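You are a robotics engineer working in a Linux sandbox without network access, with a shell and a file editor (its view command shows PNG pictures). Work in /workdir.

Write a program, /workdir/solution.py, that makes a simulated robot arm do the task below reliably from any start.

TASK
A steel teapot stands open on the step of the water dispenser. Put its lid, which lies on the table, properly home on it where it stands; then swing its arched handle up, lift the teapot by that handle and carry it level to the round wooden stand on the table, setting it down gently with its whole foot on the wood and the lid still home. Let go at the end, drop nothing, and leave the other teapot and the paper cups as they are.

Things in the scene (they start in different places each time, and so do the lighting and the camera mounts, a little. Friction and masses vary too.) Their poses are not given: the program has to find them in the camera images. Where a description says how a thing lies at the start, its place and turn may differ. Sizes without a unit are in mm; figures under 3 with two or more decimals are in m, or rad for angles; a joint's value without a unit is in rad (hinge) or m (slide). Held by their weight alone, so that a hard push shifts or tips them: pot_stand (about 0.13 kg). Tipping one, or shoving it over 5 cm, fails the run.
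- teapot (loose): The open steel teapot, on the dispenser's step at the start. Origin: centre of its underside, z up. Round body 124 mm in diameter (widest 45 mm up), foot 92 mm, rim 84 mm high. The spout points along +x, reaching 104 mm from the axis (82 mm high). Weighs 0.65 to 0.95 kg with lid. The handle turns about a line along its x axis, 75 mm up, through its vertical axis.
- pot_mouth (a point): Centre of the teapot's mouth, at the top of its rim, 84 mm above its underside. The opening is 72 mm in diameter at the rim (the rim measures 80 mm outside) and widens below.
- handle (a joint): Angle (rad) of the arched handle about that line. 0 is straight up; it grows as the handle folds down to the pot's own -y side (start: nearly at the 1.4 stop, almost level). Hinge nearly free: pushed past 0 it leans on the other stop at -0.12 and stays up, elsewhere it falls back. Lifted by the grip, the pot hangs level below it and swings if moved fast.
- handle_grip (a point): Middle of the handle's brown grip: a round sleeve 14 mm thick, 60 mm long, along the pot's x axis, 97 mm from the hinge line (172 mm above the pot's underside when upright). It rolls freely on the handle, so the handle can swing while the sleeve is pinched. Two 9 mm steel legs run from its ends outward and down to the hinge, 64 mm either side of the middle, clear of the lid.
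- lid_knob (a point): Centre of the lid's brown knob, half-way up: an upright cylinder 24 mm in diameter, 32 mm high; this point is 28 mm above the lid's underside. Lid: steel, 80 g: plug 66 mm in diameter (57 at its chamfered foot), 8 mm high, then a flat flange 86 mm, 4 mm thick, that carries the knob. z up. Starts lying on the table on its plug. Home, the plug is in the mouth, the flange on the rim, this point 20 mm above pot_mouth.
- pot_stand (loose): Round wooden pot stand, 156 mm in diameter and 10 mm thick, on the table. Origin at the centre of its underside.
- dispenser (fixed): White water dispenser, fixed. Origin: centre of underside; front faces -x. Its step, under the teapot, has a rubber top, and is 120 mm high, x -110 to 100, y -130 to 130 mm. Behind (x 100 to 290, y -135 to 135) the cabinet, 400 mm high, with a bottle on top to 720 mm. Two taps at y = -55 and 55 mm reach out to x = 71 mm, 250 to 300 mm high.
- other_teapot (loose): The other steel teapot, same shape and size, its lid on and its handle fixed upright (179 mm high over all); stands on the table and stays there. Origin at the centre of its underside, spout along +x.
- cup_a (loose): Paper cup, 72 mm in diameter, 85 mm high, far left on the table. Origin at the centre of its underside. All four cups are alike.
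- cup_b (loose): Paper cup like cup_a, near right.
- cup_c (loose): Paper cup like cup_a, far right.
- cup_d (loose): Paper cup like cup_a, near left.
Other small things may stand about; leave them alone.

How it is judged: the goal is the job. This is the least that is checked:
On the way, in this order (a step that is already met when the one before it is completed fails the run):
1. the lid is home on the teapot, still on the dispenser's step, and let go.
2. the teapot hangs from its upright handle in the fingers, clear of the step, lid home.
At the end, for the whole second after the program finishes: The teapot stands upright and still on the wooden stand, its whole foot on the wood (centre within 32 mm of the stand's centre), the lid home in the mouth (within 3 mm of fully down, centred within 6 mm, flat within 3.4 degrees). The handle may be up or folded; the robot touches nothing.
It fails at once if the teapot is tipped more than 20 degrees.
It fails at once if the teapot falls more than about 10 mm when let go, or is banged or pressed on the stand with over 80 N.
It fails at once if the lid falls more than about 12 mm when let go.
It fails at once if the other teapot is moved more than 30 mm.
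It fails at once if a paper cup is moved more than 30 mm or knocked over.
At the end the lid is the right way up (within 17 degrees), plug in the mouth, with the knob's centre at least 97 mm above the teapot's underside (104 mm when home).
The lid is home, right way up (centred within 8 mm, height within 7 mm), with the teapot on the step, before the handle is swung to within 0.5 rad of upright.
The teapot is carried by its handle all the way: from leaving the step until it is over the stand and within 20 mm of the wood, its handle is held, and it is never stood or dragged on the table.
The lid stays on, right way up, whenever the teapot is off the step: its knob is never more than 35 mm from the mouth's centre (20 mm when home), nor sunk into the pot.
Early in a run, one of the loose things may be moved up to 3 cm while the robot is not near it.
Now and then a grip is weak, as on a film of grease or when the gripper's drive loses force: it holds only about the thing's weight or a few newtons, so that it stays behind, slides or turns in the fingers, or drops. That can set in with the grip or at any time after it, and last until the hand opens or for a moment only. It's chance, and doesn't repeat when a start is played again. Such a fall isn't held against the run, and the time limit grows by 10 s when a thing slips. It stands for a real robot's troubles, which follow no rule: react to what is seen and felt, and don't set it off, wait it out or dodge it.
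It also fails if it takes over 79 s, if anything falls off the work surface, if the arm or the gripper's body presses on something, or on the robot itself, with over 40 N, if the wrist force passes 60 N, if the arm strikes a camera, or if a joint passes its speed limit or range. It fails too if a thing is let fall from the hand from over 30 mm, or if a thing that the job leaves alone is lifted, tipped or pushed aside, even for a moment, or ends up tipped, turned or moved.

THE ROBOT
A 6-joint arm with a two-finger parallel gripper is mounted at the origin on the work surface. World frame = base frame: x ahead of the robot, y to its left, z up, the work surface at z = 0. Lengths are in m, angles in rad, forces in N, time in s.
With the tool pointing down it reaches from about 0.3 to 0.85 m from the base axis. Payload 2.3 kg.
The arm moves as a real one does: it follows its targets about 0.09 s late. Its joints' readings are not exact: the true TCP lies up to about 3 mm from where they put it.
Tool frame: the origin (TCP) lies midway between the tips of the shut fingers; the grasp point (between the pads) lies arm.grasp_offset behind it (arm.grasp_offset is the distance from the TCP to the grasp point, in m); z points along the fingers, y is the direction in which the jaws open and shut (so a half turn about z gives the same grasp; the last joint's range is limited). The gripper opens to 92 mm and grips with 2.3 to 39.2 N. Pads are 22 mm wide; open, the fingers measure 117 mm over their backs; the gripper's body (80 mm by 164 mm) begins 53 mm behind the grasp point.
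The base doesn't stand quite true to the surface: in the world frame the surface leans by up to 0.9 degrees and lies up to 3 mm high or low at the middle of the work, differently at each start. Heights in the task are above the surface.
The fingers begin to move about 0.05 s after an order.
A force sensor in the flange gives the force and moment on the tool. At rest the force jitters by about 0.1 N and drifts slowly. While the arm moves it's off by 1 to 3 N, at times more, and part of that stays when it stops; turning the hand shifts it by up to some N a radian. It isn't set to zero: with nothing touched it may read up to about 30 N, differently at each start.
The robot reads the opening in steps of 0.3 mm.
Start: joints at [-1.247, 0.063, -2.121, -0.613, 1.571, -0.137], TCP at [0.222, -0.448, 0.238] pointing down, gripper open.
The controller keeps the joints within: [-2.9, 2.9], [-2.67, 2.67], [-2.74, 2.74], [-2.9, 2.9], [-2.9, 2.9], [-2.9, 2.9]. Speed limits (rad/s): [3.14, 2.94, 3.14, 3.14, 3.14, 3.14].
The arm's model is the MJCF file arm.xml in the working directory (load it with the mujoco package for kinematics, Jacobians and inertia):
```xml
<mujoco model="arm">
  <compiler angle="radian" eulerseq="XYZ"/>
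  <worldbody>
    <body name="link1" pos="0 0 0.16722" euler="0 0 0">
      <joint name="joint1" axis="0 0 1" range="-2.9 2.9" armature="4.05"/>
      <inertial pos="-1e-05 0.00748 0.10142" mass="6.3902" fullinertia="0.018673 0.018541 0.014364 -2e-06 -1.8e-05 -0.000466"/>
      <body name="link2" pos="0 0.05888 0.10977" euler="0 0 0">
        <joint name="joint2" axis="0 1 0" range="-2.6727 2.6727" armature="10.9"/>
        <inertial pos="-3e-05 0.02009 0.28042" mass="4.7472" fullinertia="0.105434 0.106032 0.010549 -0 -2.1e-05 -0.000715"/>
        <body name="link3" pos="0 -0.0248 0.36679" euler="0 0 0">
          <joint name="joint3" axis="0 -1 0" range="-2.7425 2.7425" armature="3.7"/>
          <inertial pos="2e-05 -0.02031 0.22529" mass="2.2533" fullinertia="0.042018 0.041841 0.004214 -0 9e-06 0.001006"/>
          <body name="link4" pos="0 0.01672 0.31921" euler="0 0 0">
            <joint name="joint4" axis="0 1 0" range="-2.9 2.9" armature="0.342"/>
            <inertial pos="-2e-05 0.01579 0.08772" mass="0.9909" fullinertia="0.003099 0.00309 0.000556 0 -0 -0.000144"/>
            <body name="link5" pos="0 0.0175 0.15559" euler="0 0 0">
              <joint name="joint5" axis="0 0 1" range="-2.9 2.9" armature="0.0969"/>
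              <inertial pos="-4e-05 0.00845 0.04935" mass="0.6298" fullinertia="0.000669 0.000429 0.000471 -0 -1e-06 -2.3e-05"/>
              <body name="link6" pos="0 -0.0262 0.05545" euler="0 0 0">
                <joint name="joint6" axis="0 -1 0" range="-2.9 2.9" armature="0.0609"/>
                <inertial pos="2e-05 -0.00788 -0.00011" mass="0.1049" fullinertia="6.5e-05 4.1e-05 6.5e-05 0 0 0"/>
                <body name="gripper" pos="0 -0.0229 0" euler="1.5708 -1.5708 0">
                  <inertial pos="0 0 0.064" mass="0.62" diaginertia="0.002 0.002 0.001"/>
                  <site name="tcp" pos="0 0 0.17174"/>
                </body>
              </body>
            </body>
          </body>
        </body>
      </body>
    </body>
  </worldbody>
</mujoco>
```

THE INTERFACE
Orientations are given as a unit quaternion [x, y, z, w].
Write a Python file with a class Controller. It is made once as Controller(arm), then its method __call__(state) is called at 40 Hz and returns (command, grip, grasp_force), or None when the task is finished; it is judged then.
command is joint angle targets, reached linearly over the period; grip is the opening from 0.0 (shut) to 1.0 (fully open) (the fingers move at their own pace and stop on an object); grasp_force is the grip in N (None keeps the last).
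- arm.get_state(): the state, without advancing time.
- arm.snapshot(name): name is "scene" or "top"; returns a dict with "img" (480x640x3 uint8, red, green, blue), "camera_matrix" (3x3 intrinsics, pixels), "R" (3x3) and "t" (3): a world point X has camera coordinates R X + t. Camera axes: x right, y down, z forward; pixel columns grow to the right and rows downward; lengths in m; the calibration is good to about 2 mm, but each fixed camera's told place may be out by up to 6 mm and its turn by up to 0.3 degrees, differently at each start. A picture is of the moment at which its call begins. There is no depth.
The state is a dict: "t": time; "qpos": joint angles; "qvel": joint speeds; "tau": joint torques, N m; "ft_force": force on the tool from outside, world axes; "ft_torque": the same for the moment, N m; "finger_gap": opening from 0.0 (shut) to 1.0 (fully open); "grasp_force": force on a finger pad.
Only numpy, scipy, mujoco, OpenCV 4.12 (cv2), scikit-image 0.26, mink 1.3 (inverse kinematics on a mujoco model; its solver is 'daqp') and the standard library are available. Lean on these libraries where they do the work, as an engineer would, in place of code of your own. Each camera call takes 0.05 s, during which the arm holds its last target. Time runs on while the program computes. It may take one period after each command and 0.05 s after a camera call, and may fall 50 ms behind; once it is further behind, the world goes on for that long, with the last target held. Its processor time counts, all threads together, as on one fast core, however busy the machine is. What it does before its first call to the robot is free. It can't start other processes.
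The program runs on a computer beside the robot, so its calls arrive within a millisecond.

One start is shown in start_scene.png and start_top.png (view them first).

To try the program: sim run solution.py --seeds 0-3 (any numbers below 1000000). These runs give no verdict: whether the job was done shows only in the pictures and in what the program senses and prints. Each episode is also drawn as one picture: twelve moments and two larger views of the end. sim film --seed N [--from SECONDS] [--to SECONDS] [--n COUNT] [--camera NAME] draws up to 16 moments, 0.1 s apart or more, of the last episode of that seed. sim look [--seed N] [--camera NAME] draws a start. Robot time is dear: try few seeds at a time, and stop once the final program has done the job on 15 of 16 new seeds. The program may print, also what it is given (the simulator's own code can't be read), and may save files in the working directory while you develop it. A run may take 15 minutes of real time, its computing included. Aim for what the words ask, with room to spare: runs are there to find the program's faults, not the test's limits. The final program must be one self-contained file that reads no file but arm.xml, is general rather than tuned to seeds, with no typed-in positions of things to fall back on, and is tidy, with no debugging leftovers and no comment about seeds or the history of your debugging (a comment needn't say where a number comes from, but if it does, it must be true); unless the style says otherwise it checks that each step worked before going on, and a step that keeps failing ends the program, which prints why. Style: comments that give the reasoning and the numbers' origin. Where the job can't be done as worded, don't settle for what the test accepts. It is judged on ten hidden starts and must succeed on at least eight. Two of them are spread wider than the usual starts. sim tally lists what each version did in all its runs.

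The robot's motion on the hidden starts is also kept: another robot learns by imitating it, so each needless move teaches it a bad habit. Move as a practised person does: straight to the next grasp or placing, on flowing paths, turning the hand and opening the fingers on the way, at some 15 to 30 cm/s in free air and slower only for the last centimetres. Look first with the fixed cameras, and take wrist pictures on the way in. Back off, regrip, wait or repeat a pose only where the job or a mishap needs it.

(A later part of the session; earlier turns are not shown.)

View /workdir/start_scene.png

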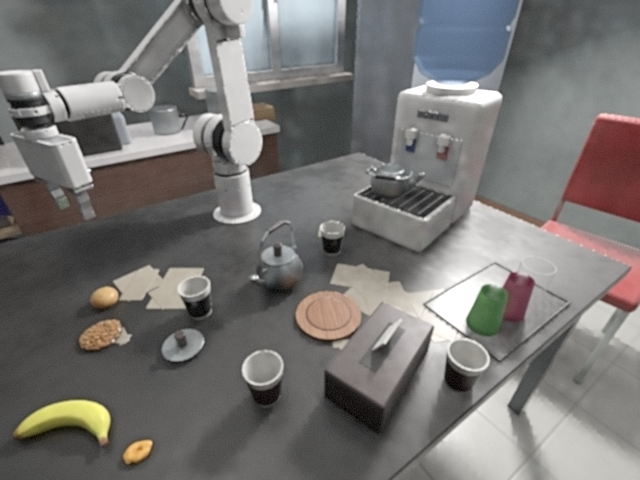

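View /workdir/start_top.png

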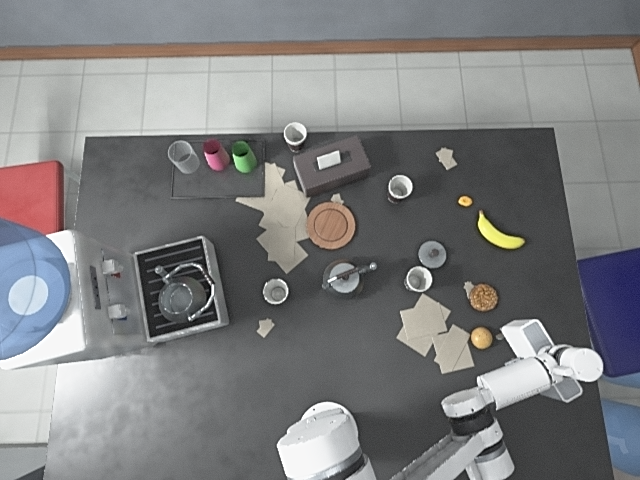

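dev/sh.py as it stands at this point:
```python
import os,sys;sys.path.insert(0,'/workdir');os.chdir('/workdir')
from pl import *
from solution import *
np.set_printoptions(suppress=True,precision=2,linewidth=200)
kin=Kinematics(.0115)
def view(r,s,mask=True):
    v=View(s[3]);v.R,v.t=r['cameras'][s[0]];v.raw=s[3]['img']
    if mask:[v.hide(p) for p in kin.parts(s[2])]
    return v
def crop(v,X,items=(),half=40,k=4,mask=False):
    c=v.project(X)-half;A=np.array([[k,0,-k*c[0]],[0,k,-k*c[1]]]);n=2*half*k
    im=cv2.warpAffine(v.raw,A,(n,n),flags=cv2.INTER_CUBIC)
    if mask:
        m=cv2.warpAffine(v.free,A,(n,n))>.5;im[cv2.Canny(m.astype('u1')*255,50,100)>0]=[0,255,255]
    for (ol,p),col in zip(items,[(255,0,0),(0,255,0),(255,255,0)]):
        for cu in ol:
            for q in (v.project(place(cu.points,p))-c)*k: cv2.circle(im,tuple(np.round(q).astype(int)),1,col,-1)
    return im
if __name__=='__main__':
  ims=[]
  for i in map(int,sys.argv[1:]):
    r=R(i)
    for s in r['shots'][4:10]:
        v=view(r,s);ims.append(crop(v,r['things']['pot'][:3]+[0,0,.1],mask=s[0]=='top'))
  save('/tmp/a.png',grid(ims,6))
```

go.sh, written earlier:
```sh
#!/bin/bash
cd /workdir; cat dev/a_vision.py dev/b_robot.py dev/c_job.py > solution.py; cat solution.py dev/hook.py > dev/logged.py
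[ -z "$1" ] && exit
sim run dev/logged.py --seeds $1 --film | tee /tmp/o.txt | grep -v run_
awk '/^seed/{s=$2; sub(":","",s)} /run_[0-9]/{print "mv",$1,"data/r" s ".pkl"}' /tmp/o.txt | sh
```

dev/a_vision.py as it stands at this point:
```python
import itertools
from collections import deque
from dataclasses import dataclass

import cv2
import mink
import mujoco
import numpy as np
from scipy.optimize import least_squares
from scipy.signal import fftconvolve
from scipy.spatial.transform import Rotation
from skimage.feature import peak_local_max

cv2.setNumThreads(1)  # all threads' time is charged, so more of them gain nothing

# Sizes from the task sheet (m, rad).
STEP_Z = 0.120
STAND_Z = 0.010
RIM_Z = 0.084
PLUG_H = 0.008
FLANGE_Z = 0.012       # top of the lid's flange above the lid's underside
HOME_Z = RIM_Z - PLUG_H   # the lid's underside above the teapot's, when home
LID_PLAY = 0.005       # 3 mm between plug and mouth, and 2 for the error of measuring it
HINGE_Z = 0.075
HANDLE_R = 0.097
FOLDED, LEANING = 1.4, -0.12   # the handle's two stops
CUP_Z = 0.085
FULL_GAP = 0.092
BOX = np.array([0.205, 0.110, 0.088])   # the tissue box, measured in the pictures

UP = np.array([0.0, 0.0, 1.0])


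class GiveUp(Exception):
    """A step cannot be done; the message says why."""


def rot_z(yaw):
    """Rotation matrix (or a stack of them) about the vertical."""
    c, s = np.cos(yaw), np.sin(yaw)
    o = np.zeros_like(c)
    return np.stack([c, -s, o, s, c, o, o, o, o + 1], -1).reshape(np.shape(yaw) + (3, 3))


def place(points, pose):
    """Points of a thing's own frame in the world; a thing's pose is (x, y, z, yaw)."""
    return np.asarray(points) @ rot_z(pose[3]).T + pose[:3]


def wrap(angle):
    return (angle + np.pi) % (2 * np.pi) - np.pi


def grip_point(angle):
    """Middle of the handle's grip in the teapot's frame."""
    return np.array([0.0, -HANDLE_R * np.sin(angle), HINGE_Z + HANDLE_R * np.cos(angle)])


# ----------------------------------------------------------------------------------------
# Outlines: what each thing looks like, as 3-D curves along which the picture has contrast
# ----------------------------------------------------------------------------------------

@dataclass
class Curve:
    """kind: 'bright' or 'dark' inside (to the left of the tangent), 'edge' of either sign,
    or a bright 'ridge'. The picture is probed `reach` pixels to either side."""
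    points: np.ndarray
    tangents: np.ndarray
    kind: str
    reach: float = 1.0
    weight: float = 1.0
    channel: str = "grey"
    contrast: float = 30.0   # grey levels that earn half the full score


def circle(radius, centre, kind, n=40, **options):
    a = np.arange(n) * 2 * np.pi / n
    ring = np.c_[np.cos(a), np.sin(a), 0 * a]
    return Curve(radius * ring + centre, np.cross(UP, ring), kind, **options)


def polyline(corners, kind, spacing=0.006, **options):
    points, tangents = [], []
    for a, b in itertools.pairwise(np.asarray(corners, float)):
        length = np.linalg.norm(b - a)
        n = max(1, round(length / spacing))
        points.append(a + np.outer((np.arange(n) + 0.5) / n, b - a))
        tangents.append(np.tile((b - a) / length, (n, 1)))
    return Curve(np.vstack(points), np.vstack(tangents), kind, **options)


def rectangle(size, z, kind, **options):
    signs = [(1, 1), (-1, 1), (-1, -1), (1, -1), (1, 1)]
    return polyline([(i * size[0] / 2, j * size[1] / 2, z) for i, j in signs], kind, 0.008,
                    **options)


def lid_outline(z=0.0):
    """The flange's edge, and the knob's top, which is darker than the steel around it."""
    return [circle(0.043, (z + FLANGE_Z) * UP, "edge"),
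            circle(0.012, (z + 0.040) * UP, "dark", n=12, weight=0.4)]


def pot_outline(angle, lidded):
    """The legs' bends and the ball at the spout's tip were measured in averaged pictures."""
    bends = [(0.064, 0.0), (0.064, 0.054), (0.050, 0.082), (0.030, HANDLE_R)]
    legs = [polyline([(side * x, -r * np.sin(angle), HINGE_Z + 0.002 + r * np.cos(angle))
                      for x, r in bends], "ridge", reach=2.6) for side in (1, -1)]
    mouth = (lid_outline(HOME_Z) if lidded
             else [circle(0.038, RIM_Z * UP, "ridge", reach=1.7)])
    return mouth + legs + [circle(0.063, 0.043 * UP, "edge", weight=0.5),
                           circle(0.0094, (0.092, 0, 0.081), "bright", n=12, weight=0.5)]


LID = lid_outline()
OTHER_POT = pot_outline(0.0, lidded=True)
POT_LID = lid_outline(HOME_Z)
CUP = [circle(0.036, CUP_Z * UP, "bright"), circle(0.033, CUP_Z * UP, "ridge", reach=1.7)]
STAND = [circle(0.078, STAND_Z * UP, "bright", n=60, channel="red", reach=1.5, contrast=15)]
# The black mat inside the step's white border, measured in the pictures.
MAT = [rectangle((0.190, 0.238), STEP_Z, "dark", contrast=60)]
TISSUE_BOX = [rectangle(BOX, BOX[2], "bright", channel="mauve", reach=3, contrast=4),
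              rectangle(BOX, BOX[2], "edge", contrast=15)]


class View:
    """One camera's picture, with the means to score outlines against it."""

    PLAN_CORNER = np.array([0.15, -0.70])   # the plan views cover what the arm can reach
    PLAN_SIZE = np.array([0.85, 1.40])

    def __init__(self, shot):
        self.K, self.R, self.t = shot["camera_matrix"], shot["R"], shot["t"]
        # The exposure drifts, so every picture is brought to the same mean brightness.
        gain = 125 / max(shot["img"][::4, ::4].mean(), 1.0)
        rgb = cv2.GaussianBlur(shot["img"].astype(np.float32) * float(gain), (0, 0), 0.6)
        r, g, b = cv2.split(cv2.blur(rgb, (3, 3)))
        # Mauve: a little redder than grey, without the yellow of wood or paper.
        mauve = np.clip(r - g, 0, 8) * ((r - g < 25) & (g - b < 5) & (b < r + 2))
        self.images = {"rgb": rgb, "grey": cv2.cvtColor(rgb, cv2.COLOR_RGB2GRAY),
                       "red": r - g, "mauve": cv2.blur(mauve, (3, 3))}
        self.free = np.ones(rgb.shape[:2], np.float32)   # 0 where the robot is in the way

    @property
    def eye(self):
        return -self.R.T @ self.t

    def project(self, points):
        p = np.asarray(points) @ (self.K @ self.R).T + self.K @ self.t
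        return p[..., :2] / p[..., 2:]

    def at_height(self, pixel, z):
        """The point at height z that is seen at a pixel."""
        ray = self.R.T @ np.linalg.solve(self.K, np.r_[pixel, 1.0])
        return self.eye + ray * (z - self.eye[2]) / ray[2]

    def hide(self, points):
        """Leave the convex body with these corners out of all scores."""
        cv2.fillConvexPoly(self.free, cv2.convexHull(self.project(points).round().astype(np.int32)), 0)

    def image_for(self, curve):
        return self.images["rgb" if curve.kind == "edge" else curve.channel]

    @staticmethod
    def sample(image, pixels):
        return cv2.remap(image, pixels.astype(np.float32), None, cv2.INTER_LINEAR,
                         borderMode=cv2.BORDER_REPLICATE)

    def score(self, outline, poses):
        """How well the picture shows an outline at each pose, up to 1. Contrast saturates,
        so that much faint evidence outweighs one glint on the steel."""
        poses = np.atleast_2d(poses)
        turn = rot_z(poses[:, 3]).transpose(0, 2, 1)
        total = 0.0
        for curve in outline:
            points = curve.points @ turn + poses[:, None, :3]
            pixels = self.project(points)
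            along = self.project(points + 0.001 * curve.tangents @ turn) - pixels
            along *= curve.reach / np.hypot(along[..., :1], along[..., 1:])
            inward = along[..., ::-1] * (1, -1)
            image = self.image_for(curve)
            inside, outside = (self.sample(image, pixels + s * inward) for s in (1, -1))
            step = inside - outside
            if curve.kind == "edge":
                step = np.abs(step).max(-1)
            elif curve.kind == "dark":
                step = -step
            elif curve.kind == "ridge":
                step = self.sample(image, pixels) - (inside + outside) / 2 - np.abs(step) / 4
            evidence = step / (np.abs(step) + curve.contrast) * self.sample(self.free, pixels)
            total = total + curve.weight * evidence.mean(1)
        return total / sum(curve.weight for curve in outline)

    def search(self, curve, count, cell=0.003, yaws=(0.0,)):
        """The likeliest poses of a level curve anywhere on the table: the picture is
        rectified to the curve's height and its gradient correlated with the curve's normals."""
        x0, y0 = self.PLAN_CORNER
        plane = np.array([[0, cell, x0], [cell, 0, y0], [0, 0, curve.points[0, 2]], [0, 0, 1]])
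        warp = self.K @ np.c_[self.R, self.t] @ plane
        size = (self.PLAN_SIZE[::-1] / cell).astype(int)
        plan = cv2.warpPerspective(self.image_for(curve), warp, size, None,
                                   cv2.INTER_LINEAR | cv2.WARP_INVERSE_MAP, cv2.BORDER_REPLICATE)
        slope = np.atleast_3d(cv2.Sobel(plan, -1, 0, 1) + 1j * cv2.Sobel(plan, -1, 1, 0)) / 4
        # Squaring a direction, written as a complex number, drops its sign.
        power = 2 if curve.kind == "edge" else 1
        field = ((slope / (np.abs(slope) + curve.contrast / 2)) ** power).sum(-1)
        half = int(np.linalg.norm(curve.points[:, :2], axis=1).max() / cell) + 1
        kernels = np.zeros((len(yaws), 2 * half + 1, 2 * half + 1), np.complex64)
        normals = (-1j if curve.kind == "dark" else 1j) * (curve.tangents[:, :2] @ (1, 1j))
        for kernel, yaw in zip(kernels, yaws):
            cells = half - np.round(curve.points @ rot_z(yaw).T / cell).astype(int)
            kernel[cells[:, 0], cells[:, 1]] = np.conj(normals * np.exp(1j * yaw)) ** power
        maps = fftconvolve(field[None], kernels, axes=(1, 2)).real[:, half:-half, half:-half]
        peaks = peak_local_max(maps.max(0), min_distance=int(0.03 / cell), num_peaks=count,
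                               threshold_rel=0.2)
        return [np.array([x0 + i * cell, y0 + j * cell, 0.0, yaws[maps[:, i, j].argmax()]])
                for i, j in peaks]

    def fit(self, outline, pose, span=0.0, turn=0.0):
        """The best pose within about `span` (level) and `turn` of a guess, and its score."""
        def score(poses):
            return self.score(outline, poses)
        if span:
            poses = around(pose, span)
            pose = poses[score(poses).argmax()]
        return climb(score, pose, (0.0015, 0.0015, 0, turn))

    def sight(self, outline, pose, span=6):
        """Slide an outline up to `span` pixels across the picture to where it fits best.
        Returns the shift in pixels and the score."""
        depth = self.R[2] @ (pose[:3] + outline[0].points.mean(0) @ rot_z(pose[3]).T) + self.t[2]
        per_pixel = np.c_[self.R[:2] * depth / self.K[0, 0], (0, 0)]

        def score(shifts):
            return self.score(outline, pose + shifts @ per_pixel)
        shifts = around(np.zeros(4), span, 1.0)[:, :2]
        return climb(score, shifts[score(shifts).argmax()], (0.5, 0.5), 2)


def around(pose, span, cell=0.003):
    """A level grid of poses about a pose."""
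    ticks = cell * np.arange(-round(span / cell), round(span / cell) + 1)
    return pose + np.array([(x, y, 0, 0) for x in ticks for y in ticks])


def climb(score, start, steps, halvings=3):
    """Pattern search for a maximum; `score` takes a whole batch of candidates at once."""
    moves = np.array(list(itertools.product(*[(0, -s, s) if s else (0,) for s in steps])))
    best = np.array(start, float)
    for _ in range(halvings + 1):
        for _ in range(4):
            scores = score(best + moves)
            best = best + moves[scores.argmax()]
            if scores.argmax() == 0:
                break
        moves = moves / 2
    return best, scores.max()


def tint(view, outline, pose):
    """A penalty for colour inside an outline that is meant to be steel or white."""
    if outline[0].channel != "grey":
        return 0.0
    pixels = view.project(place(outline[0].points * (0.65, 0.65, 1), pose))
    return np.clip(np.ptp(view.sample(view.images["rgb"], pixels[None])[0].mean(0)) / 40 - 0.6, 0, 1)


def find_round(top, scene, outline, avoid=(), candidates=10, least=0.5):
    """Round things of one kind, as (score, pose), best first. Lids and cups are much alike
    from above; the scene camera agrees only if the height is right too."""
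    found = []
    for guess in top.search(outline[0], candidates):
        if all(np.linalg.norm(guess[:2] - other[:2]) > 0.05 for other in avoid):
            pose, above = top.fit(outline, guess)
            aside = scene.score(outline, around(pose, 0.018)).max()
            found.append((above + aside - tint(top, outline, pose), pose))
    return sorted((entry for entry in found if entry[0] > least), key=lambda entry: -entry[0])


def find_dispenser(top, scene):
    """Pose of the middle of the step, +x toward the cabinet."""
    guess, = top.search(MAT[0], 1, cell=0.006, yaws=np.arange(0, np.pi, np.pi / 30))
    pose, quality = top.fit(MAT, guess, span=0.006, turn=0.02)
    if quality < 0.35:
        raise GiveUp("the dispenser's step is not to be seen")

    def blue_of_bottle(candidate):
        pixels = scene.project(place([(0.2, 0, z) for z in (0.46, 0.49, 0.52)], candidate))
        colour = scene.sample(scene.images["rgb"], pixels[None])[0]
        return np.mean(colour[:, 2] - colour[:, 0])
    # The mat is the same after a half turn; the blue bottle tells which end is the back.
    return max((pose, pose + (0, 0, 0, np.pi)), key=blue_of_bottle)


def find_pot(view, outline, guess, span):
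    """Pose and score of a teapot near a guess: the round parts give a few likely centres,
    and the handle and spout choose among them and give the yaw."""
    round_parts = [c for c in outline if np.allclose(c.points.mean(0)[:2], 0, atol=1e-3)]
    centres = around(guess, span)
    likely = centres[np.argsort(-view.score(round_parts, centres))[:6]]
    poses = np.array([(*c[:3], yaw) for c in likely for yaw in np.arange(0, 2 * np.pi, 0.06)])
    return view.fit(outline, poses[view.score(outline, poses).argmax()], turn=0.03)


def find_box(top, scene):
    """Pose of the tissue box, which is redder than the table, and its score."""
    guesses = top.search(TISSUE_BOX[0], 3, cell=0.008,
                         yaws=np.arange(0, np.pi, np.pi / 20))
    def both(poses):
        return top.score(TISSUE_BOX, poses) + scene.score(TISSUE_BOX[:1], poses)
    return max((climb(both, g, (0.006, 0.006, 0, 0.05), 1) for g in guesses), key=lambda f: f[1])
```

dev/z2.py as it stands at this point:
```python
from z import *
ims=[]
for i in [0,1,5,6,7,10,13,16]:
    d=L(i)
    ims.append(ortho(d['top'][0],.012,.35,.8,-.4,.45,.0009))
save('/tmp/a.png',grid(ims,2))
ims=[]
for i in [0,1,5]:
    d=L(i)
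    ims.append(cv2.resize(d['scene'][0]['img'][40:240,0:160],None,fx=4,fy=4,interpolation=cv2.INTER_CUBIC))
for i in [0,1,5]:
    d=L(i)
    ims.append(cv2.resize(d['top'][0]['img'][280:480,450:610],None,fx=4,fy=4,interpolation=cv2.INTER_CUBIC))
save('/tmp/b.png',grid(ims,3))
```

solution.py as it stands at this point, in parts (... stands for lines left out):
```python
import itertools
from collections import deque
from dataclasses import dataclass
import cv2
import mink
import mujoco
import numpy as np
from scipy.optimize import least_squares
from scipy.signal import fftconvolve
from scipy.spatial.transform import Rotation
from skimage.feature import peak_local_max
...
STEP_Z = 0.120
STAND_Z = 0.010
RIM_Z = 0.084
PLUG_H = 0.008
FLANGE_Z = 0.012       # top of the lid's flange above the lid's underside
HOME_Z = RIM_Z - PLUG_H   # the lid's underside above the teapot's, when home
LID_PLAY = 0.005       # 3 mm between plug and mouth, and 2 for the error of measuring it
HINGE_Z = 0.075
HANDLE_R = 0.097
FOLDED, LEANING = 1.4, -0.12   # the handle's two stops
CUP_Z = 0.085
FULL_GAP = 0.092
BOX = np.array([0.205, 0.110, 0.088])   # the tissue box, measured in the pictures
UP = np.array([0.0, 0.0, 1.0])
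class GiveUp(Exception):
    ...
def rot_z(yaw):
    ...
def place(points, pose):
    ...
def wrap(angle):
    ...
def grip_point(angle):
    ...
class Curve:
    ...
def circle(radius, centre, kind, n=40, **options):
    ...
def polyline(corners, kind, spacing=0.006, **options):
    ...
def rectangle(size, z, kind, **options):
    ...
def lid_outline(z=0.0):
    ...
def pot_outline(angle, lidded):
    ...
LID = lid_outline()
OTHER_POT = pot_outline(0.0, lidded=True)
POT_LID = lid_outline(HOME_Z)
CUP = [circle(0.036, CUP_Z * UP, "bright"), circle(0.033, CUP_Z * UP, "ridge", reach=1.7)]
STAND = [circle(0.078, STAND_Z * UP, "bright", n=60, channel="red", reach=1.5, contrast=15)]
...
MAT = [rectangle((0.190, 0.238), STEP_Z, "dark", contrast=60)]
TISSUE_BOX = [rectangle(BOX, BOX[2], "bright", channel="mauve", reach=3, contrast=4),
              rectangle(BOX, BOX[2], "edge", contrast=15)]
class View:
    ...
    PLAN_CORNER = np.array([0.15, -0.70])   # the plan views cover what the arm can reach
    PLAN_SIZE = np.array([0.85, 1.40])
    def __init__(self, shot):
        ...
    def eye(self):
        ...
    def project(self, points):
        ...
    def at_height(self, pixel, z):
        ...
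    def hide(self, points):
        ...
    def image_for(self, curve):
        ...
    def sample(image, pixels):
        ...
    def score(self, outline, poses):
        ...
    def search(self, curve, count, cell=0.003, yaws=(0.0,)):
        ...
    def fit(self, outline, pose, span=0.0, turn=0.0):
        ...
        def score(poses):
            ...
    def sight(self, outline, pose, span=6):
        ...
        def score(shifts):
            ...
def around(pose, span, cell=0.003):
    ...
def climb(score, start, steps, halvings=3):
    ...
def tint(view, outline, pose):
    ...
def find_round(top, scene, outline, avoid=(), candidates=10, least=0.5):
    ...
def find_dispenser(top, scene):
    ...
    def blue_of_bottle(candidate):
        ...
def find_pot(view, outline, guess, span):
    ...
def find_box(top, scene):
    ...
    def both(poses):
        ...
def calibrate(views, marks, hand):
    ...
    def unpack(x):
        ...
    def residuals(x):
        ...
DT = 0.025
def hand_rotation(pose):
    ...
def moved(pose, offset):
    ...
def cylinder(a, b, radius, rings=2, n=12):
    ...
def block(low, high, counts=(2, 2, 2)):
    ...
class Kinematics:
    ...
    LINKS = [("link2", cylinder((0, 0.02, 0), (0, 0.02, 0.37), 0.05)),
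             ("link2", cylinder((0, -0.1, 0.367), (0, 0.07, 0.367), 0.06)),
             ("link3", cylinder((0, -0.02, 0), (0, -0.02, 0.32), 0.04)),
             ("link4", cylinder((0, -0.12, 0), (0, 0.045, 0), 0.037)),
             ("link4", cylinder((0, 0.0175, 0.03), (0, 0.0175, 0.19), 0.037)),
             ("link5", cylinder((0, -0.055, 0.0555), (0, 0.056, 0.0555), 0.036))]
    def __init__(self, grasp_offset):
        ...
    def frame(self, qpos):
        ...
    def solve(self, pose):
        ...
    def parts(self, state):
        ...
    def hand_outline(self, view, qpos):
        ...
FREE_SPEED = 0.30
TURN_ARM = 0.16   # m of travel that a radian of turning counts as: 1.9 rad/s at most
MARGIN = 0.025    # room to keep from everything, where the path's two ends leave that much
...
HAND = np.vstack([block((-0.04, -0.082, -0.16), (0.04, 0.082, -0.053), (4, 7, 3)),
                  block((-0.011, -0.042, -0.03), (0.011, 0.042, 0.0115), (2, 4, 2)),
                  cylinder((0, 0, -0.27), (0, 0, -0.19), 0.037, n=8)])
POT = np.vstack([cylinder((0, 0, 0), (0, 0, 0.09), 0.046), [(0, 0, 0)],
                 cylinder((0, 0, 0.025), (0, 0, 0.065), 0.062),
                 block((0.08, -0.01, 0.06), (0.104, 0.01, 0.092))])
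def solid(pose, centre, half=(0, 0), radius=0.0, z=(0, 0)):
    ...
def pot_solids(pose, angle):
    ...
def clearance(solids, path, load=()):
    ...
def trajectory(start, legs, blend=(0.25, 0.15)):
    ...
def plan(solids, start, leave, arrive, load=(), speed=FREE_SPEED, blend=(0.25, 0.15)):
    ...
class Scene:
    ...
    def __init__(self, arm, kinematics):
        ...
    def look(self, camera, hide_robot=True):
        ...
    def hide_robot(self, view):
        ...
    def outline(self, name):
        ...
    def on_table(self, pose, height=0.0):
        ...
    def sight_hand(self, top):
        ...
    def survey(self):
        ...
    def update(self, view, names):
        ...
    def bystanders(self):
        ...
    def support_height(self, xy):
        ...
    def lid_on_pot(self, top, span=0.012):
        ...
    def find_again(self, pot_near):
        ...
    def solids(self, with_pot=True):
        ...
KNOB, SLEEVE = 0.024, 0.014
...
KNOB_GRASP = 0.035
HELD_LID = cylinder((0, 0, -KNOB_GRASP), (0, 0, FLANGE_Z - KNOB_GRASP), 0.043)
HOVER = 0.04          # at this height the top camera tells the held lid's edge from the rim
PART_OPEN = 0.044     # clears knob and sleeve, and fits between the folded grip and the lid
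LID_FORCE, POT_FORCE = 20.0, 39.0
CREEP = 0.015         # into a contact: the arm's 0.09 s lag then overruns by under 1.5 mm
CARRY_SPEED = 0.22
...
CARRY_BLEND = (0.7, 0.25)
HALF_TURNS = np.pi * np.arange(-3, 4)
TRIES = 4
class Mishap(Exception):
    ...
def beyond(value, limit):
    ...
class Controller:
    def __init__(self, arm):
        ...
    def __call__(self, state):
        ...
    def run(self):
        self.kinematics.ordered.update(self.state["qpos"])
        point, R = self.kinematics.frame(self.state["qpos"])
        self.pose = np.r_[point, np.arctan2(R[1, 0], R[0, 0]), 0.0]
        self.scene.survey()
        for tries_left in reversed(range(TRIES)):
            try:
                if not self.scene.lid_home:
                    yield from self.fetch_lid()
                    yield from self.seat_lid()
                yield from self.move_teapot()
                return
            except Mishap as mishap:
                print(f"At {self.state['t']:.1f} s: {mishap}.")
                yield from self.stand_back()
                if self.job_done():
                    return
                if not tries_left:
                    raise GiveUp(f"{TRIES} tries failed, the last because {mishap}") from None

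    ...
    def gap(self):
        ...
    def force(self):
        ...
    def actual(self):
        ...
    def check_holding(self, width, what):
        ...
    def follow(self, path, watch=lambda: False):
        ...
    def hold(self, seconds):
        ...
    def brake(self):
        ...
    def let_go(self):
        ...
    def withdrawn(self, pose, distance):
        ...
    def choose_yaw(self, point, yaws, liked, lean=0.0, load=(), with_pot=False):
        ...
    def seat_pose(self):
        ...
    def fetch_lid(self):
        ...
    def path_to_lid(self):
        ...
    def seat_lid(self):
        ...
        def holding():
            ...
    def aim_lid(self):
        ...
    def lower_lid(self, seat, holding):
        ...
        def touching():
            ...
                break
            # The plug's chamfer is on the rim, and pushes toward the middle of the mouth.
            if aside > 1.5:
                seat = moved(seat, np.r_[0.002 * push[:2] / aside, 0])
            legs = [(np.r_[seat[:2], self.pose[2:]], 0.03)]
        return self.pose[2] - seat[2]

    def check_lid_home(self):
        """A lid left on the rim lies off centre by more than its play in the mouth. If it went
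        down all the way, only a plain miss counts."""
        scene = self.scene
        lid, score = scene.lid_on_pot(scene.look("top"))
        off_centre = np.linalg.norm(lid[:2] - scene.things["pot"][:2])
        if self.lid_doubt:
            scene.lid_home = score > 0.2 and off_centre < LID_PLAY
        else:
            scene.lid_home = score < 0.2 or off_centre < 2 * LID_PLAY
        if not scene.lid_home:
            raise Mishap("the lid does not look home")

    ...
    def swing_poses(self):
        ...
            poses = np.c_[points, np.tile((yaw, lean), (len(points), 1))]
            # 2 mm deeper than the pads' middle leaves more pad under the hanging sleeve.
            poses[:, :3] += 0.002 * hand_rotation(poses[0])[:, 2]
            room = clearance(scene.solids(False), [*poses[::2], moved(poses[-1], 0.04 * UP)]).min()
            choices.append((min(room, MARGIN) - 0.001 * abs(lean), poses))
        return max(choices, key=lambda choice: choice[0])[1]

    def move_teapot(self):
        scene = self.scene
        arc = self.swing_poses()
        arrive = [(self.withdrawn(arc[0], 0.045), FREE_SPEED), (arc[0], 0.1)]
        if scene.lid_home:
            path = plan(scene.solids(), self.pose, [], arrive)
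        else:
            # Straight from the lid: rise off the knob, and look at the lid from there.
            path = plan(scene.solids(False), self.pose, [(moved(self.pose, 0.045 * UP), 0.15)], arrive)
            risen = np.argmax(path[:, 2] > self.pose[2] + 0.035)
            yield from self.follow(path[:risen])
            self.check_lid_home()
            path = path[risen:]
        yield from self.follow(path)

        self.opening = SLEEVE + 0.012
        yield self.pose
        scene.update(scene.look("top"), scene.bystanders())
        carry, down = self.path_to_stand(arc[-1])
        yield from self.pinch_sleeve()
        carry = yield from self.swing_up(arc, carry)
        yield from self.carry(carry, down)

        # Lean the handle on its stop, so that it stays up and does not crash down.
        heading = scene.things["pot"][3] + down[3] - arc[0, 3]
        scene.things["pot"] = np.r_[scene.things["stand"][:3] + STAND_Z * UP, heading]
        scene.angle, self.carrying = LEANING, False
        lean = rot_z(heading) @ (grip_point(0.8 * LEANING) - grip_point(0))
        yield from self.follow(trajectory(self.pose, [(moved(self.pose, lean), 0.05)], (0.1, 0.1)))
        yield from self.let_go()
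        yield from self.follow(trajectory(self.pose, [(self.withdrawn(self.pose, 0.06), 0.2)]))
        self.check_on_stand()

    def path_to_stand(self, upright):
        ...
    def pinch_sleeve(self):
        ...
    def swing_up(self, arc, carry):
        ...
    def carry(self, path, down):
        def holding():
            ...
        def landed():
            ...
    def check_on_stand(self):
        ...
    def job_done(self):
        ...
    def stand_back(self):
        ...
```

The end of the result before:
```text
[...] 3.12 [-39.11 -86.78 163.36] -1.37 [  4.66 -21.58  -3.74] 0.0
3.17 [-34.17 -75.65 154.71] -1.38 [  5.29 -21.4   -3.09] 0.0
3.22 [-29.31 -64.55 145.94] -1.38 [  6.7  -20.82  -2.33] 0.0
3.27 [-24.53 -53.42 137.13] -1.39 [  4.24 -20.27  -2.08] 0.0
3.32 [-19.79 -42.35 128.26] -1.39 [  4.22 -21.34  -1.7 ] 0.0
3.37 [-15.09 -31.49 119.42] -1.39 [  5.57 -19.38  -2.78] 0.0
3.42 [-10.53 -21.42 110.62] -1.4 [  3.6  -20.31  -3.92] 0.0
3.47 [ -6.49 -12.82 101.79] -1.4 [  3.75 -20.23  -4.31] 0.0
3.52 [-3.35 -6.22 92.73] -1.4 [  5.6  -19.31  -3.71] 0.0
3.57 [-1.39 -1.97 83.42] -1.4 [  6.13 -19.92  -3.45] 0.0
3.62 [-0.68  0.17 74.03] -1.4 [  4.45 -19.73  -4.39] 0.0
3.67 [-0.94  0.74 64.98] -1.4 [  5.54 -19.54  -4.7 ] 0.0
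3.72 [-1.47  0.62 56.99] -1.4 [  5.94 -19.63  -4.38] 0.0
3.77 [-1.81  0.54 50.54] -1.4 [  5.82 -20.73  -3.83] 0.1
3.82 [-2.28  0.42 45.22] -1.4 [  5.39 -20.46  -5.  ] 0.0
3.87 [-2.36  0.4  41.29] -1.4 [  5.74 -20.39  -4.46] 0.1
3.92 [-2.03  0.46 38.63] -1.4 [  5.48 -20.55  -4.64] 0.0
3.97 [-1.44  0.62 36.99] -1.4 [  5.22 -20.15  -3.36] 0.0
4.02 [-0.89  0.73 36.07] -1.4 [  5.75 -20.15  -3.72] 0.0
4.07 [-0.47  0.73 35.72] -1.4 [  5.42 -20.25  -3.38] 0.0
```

```bash
cd /workdir/dev; python - <<'E'
s=open('a_vision.py').read()
s=s.replace('''    or a bright 'ridge'. The picture is probed `reach` pixels to either side."""''','''    a bright 'ridge' or a dark 'valley'. The picture is probed `reach` metres to either side,
    and at least a pixel."""''')
s=s.replace("    reach: float = 1.0\n","    reach: float = 0.0\n")
s=s.replace("reach=2.6","reach=0.007").replace("reach=1.7","reach=0.0047").replace('reach=1.5','reach=0.004').replace("reach=3,","reach=0.009,")
s=s.replace('''            along *= curve.reach / np.hypot(along[..., :1], along[..., 1:])
''','''            reach = max(1.0, curve.reach / self.pixel_size(points[0, 0]))
            along *= reach / (np.hypot(along[..., :1], along[..., 1:]) + 1e-9)
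''')
s=s.replace('''            elif curve.kind == "ridge":
                step = self.sample(image, pixels) - (inside + outside) / 2 - np.abs(step) / 4
''','''            elif curve.kind in ("ridge", "valley"):
                bump = self.sample(image, pixels) - (inside + outside) / 2
                step = (bump if curve.kind == "ridge" else -bump) - np.abs(step) / 4
''')
s=s.replace('''    def at_height(''','''    def pixel_size(self, point):
        return (self.R[2] @ point + self.t[2]) / self.K[0, 0]

    def at_height(''')
s=s.replace('''        depth = self.R[2] @ (pose[:3] + outline[0].points.mean(0) @ rot_z(pose[3]).T) + self.t[2]
        per_pixel = np.c_[self.R[:2] * depth / self.K[0, 0], (0, 0)]
''','''        size = self.pixel_size(place(outline[0].points.mean(0), pose))
        per_pixel = np.c_[size * self.R[:2], (0, 0)]
''')
s=s.replace('''    """The flange's edge, and the knob's top, which is darker than the steel around it."""''','''    """The flange's edge, and the knob, which is darker than the steel to either side."""''')
s=s.replace('''            circle(0.012, (z + 0.040) * UP, "dark", n=12, weight=0.4)]''','''            polyline(np.outer((z + 0.010, z + 0.034), UP), "valley", 0.003, reach=0.017,
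                     weight=0.4, contrast=20)]''')
open('a_vision.py','w').write(s)
E
./go.sh; cat > e7.py <<'E'
from sh import *
def comp(v,p,span=.006):
    p,q=v.fit(LID,p,span);return np.array([v.score([c],p)[0] for c in LID]+[q])
class A:
    grasp_offset=.0115
    def __init__(s,d):s.d=d;s.st=dict(d['state'])
    def get_state(s):return s.st
    def snapshot(s,n):return s.d[n][0]
ims=[]
for i in range(20):
    sc=Scene(A(L(i)),kin);sc.survey();T=sc.look('top');S=sc.look('scene');th=sc.things;h=np.array([0,0,HOME_Z,0])
    d=(S.fit(LID,th['lid'],.036)[0]-th['lid'])[:2]*1e3
    print(i,'lid',comp(T,th['lid']),comp(S,th['lid']),d,'| open',comp(T,th['pot']+h),'| other',comp(T,th['other']+h),comp(S,th['other']+h), sc.table*1e3)
    T.raw=L(i)['top'][0]['img'];ims.append(crop(T,th['other'][:3]+[0,0,.1],[(OTHER_POT,th['other'])],k=3))
save('/tmp/a.png',grid(ims,7))
for i in range(7):
    r=R(i);s=[s for s in r['shots'] if s[0]=='scene'][-1];p=r['things']['stand']+[0,0,.086,0];v=view(r,s)
    print(i,'final',comp(v,p,.02),(v.fit(LID,p,.02)[0]-p)*1e3)
    for s in r['shots']:
        if s[1] in('release','check_lid_home'):
            if s[0]=='top':v=view(r,s);pp=[l for l in r['log'] if l[0]['t']<=s[2]['t']][-1][7]['pot']+h;print('   home',comp(v,pp,.012),(v.fit(LID,pp,.012)[0]-pp)*1e3)
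E
python e7.py
```

View /tmp/a.png

```text
0 lid [0.78 0.77 0.78] [0.61 0.78 0.66] [0.   0.38] | open [0.44 0.02 0.32] | other [0.72 0.73 0.72] [0.46 0.79 0.55] [ 2.9  -3.56  9.9 ]
1 lid [0.73 0.89 0.77] [0.5  0.76 0.57] [-0.94  0.  ] | open [ 0.55 -0.07  0.38] | other [0.67 0.74 0.69] [0.57 0.72 0.61] [ 4.1  -9.61  1.1 ]
2 lid [0.75 0.69 0.73] [0.61 0.81 0.67] [ 0.56 -0.38] | open [0.35 0.39 0.36] | other [0.61 0.67 0.63] [0.51 0.78 0.59] [-1.47  1.66 11.42]
3 lid [0.71 0.64 0.69] [0.53 0.82 0.61] [0.   1.13] | open [0.48 0.19 0.4 ] | other [0.65 0.59 0.64] [0.45 0.8  0.55] [-6.73 11.28  2.6 ]
4 lid [0.76 0.73 0.75] [0.63 0.81 0.68] [-1.31  1.13] | open [0.45 0.14 0.36] | other [0.59 0.72 0.62] [0.56 0.83 0.64] [ 5.59 -8.02  1.04]
5 lid [0.71 0.81 0.74] [0.52 0.6  0.54] [-0.75 -2.44] | open [0.54 0.42 0.5 ] | other [0.67 0.77 0.7 ] [0.48 0.81 0.57] [ 0.12 -2.1  10.29]
6 lid [0.79 0.8  0.79] [0.72 0.89 0.76] [-1.31  0.94] | open [0.46 0.19 0.38] | other [0.56 0.77 0.62] [0.62 0.85 0.68] [  5.68 -10.11   3.58]
7 lid [0.5  0.7  0.56] [0.4  0.79 0.51] [-2.06  2.63] | open [ 0.37 -0.09  0.24] | other [0.55 0.7  0.59] [0.58 0.81 0.65] [-1.16  2.54  8.38]
8 lid [0.76 0.71 0.75] [0.65 0.86 0.71] [-0.75  0.37] | open [0.49 0.18 0.4 ] | other [0.69 0.8  0.72] [0.49 0.8  0.58] [ 0.36 -3.65 -2.08]
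9 lid [0.77 0.73 0.76] [0.72 0.8  0.74] [0.   0.56] | open [ 0.65 -0.2   0.41] | other [0.67 0.7  0.68] [0.55 0.76 0.61] [ 3.72 -5.61 -2.3 ]
10 lid [0.52 0.72 0.58] [0.48 0.83 0.58] [-1.12  0.94] | open [ 0.37 -0.04  0.25] | other [0.64 0.69 0.66] [0.61 0.81 0.67] [ 2.63 -5.73  6.66]
11 lid [0.79 0.75 0.78] [0.67 0.84 0.72] [-1.12  0.37] | open [0.48 0.45 0.47] | other [0.74 0.81 0.76] [0.5  0.8  0.58] [-1.31  0.76 -4.28]
12 lid [0.75 0.85 0.78] [0.58 0.76 0.63] [-1.69 -0.75] | open [0.66 0.16 0.52] | other [0.69 0.62 0.67] [0.6  0.86 0.68] [-6.71 11.11 -7.02]
13 lid [0.73 0.84 0.76] [0.54 0.82 0.62] [-2.25 -0.38] | open [0.71 0.43 0.63] | other [0.69 0.68 0.69] [0.59 0.83 0.66] [ 1.86 -3.76  3.52]
14 lid [0.78 0.82 0.79] [0.61 0.79 0.66] [-0.94 -0.19] | open [ 0.63 -0.59  0.28] | other [0.66 0.71 0.67] [0.52 0.8  0.6 ] [-2.21  4.86 -2.38]
15 lid [0.77 0.87 0.8 ] [0.52 0.8  0.6 ] [-1.12  0.56] | open [ 0.59 -0.07  0.4 ] | other [0.68 0.73 0.69] [0.58 0.75 0.63] [-3.5   2.97 12.75]
16 lid [0.75 0.84 0.77] [0.51 0.74 0.58] [ 0.   -1.31] | open [0.65 0.47 0.6 ] | other [0.71 0.74 0.72] [0.57 0.82 0.64] [ 0.25 -1.12 -4.33]
17 lid [0.7  0.65 0.69] [0.68 0.82 0.72] [-0.19  0.38] | open [ 0.44 -0.13  0.28] | other [0.55 0.46 0.52] [0.71 0.9  0.76] [-1.47  0.7  11.08]
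18 lid [0.79 0.73 0.77] [0.6  0.78 0.65] [-0.19 -0.19] | open [0.37 0.34 0.36] | other [0.72 0.79 0.74] [0.53 0.77 0.6 ] [-6.47 10.72  0.93]
19 lid [0.76 0.76 0.76] [0.65 0.8  0.69] [0.38 0.  ] | open [ 0.46 -0.02  0.32] | other [0.65 0.72 0.67] [0.58 0.84 0.65] [-2.09  3.99  6.19]
0 final [0.58 0.84 0.66] [6.94 6.56 0.   0.  ]
   home [0.48 0.8  0.57] [0.75 0.94 0.   0.  ]
1 final [0.51 0.73 0.58] [-5.06  2.63  0.    0.  ]
   home [0.27 0.67 0.38] [ 11.06 -10.13   0.     0.  ]
2 final [0.47 0.83 0.58] [-1.88  7.12  0.    0.  ]
   home [0.32 0.71 0.43] [ 0.75 -0.56  0.    0.  ]
3 final [0.44 0.77 0.53] [-5.06  2.06  0.    0.  ]
   home [0.2  0.79 0.37] [ 4.31 -6.    0.    0.  ]
4 final [0.49 0.73 0.56] [-6.56  0.56  0.    0.  ]
   home [0.16 0.69 0.31] [  1.12 -12.37   0.     0.  ]
5 final [0.3  0.61 0.39] [-16.5   17.81   0.     0.  ]
6 final [0.52 0.9  0.63] [-2.81  2.25  0.    0.  ]
   home [0.23 0.27 0.24] [ 0.56 -2.44  0.    0.  ]
```

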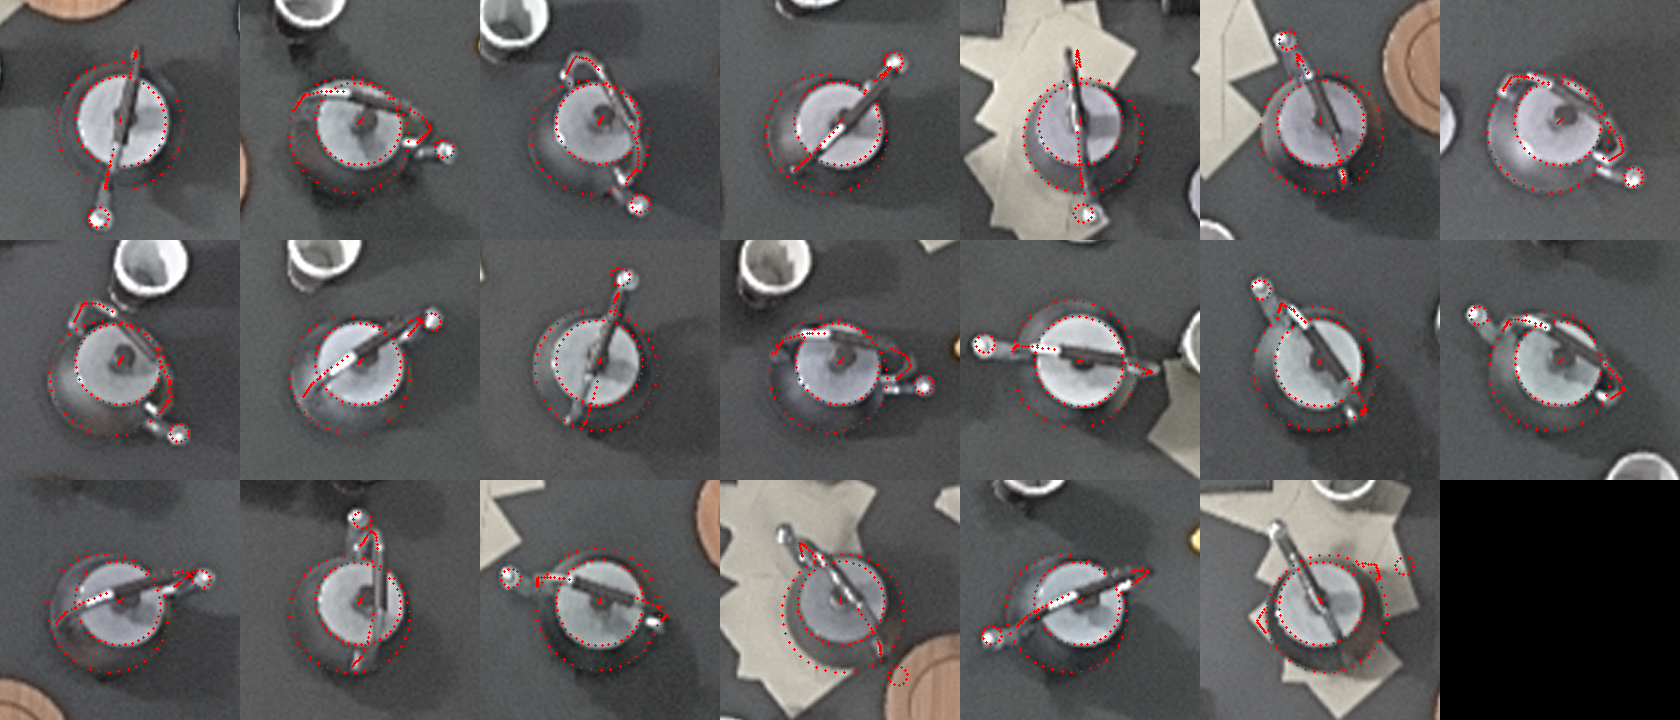

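```bash
cd /workdir/dev; cat > e8.py <<'E'
from sh import *
exec(open('dev/e7.py').read().split('ims=[]')[0].split('def comp')[1].split('\n',2)[2])
h=np.array([0,0,HOME_Z,0]);RIM=pot_outline(1.4,False)[:1]
def f(v,p):
    p,q=v.fit(LID[:1],p+h,.012);k=v.score(LID[1:],around(p,.003)).max();r=v.score(RIM,around(p-h,.003,.0015)).max();return np.array([q,k,r,k-r])
for i in range(20):
    sc=Scene(A(L(i)),kin);sc.survey();T=sc.look('top');th=sc.things
    print(i,f(T,th['pot']),f(T,th['other']))
for i in range(7):
    r=R(i)
    for s in r['shots']:
        if s[1] in('release','check_lid_home','close2','move_teapot') and s[0]=='top':
            v=view(r,s);pp=[l for l in r['log'] if l[0]['t']<=s[2]['t']][-1][7]['pot']
            p,q=v.fit(LID[:1],pp+h,.012);print(i,s[1],((p-pp)*1e3)[:2],f(v,pp),v.sample(v.free,v.project(place(LID[0].points,p))[None]).mean())
E
python e8.py
```

```text
0 [ 0.51 -0.08  0.3  -0.38] [0.72 0.8  0.32 0.48]
1 [ 0.55  0.01  0.48 -0.47] [0.67 0.78 0.24 0.54]
2 [0.45 0.16 0.03 0.12] [0.61 0.7  0.13 0.57]
3 [ 0.5   0.32  0.33 -0.02] [0.68 0.64 0.29 0.35]
4 [ 0.56  0.1   0.49 -0.4 ] [0.6  0.82 0.22 0.6 ]
5 [ 0.66  0.24  0.67 -0.44] [0.67 0.77 0.26 0.51]
6 [ 0.54 -0.19  0.44 -0.63] [0.57 0.78 0.17 0.61]
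7 [ 0.42 -0.28  0.35 -0.64] [0.56 0.71 0.15 0.56]
8 [ 0.49  0.07  0.31 -0.25] [0.69 0.82 0.29 0.53]
9 [ 0.66 -0.13  0.68 -0.81] [0.68 0.76 0.28 0.48]
10 [ 0.4  -0.11  0.26 -0.37] [0.64 0.72 0.23 0.49]
11 [0.51 0.45 0.32 0.13] [0.74 0.81 0.32 0.49]
12 [ 0.69  0.26  0.63 -0.37] [0.7  0.71 0.3  0.41]
13 [ 0.72  0.44  0.69 -0.26] [0.69 0.7  0.32 0.38]
14 [ 0.63 -0.51  0.64 -1.15] [0.66 0.75 0.23 0.52]
15 [ 0.66 -0.06  0.61 -0.67] [0.68 0.75 0.26 0.49]
16 [ 0.66  0.53  0.59 -0.06] [0.71 0.74 0.33 0.42]
17 [ 0.44 -0.12  0.1  -0.22] [0.59 0.48 0.18 0.3 ]
18 [ 0.51 -0.35  0.28 -0.64] [0.72 0.81 0.29 0.52]
19 [ 0.51 -0.07  0.39 -0.46] [0.68 0.79 0.29 0.5 ]
0 release [0.75 0.94] [0.48 0.82 0.21 0.61] 0.6748535
0 close2 [1.69 1.69] [0.54 0.82 0.26 0.56] 0.71882325
1 release [1.69 0.19] [ 0.38  0.    0.19 -0.19] 0.57805175
1 close2 [0.75 1.31] [0.34 0.77 0.16 0.61] 0.6220703
2 release [ 0.75 -0.56] [0.32 0.75 0.13 0.62] 0.547876
2 close2 [1.31 0.75] [0.49 0.82 0.22 0.6 ] 0.715625
3 check_lid_home [-0.38 -1.5 ] [0.34 0.72 0.15 0.56] 0.51496583
3 move_teapot [ 0.   -1.12] [ 0.41  0.    0.18 -0.18] 0.6
4 check_lid_home [0.56 1.5 ] [ 0.3   0.    0.14 -0.14] 0.4398926
4 move_teapot [-0.37  0.75] [ 0.45  0.    0.21 -0.21] 0.6234375
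5 move_teapot [-2.44 -0.37] [ 0.23  0.    0.22 -0.22] 0.34819335
6 check_lid_home [ 0.56 -0.37] [0.26 0.32 0.11 0.21] 0.44453126
6 move_teapot [-0.75  0.94] [0.3  0.79 0.11 0.68] 0.52734375
```

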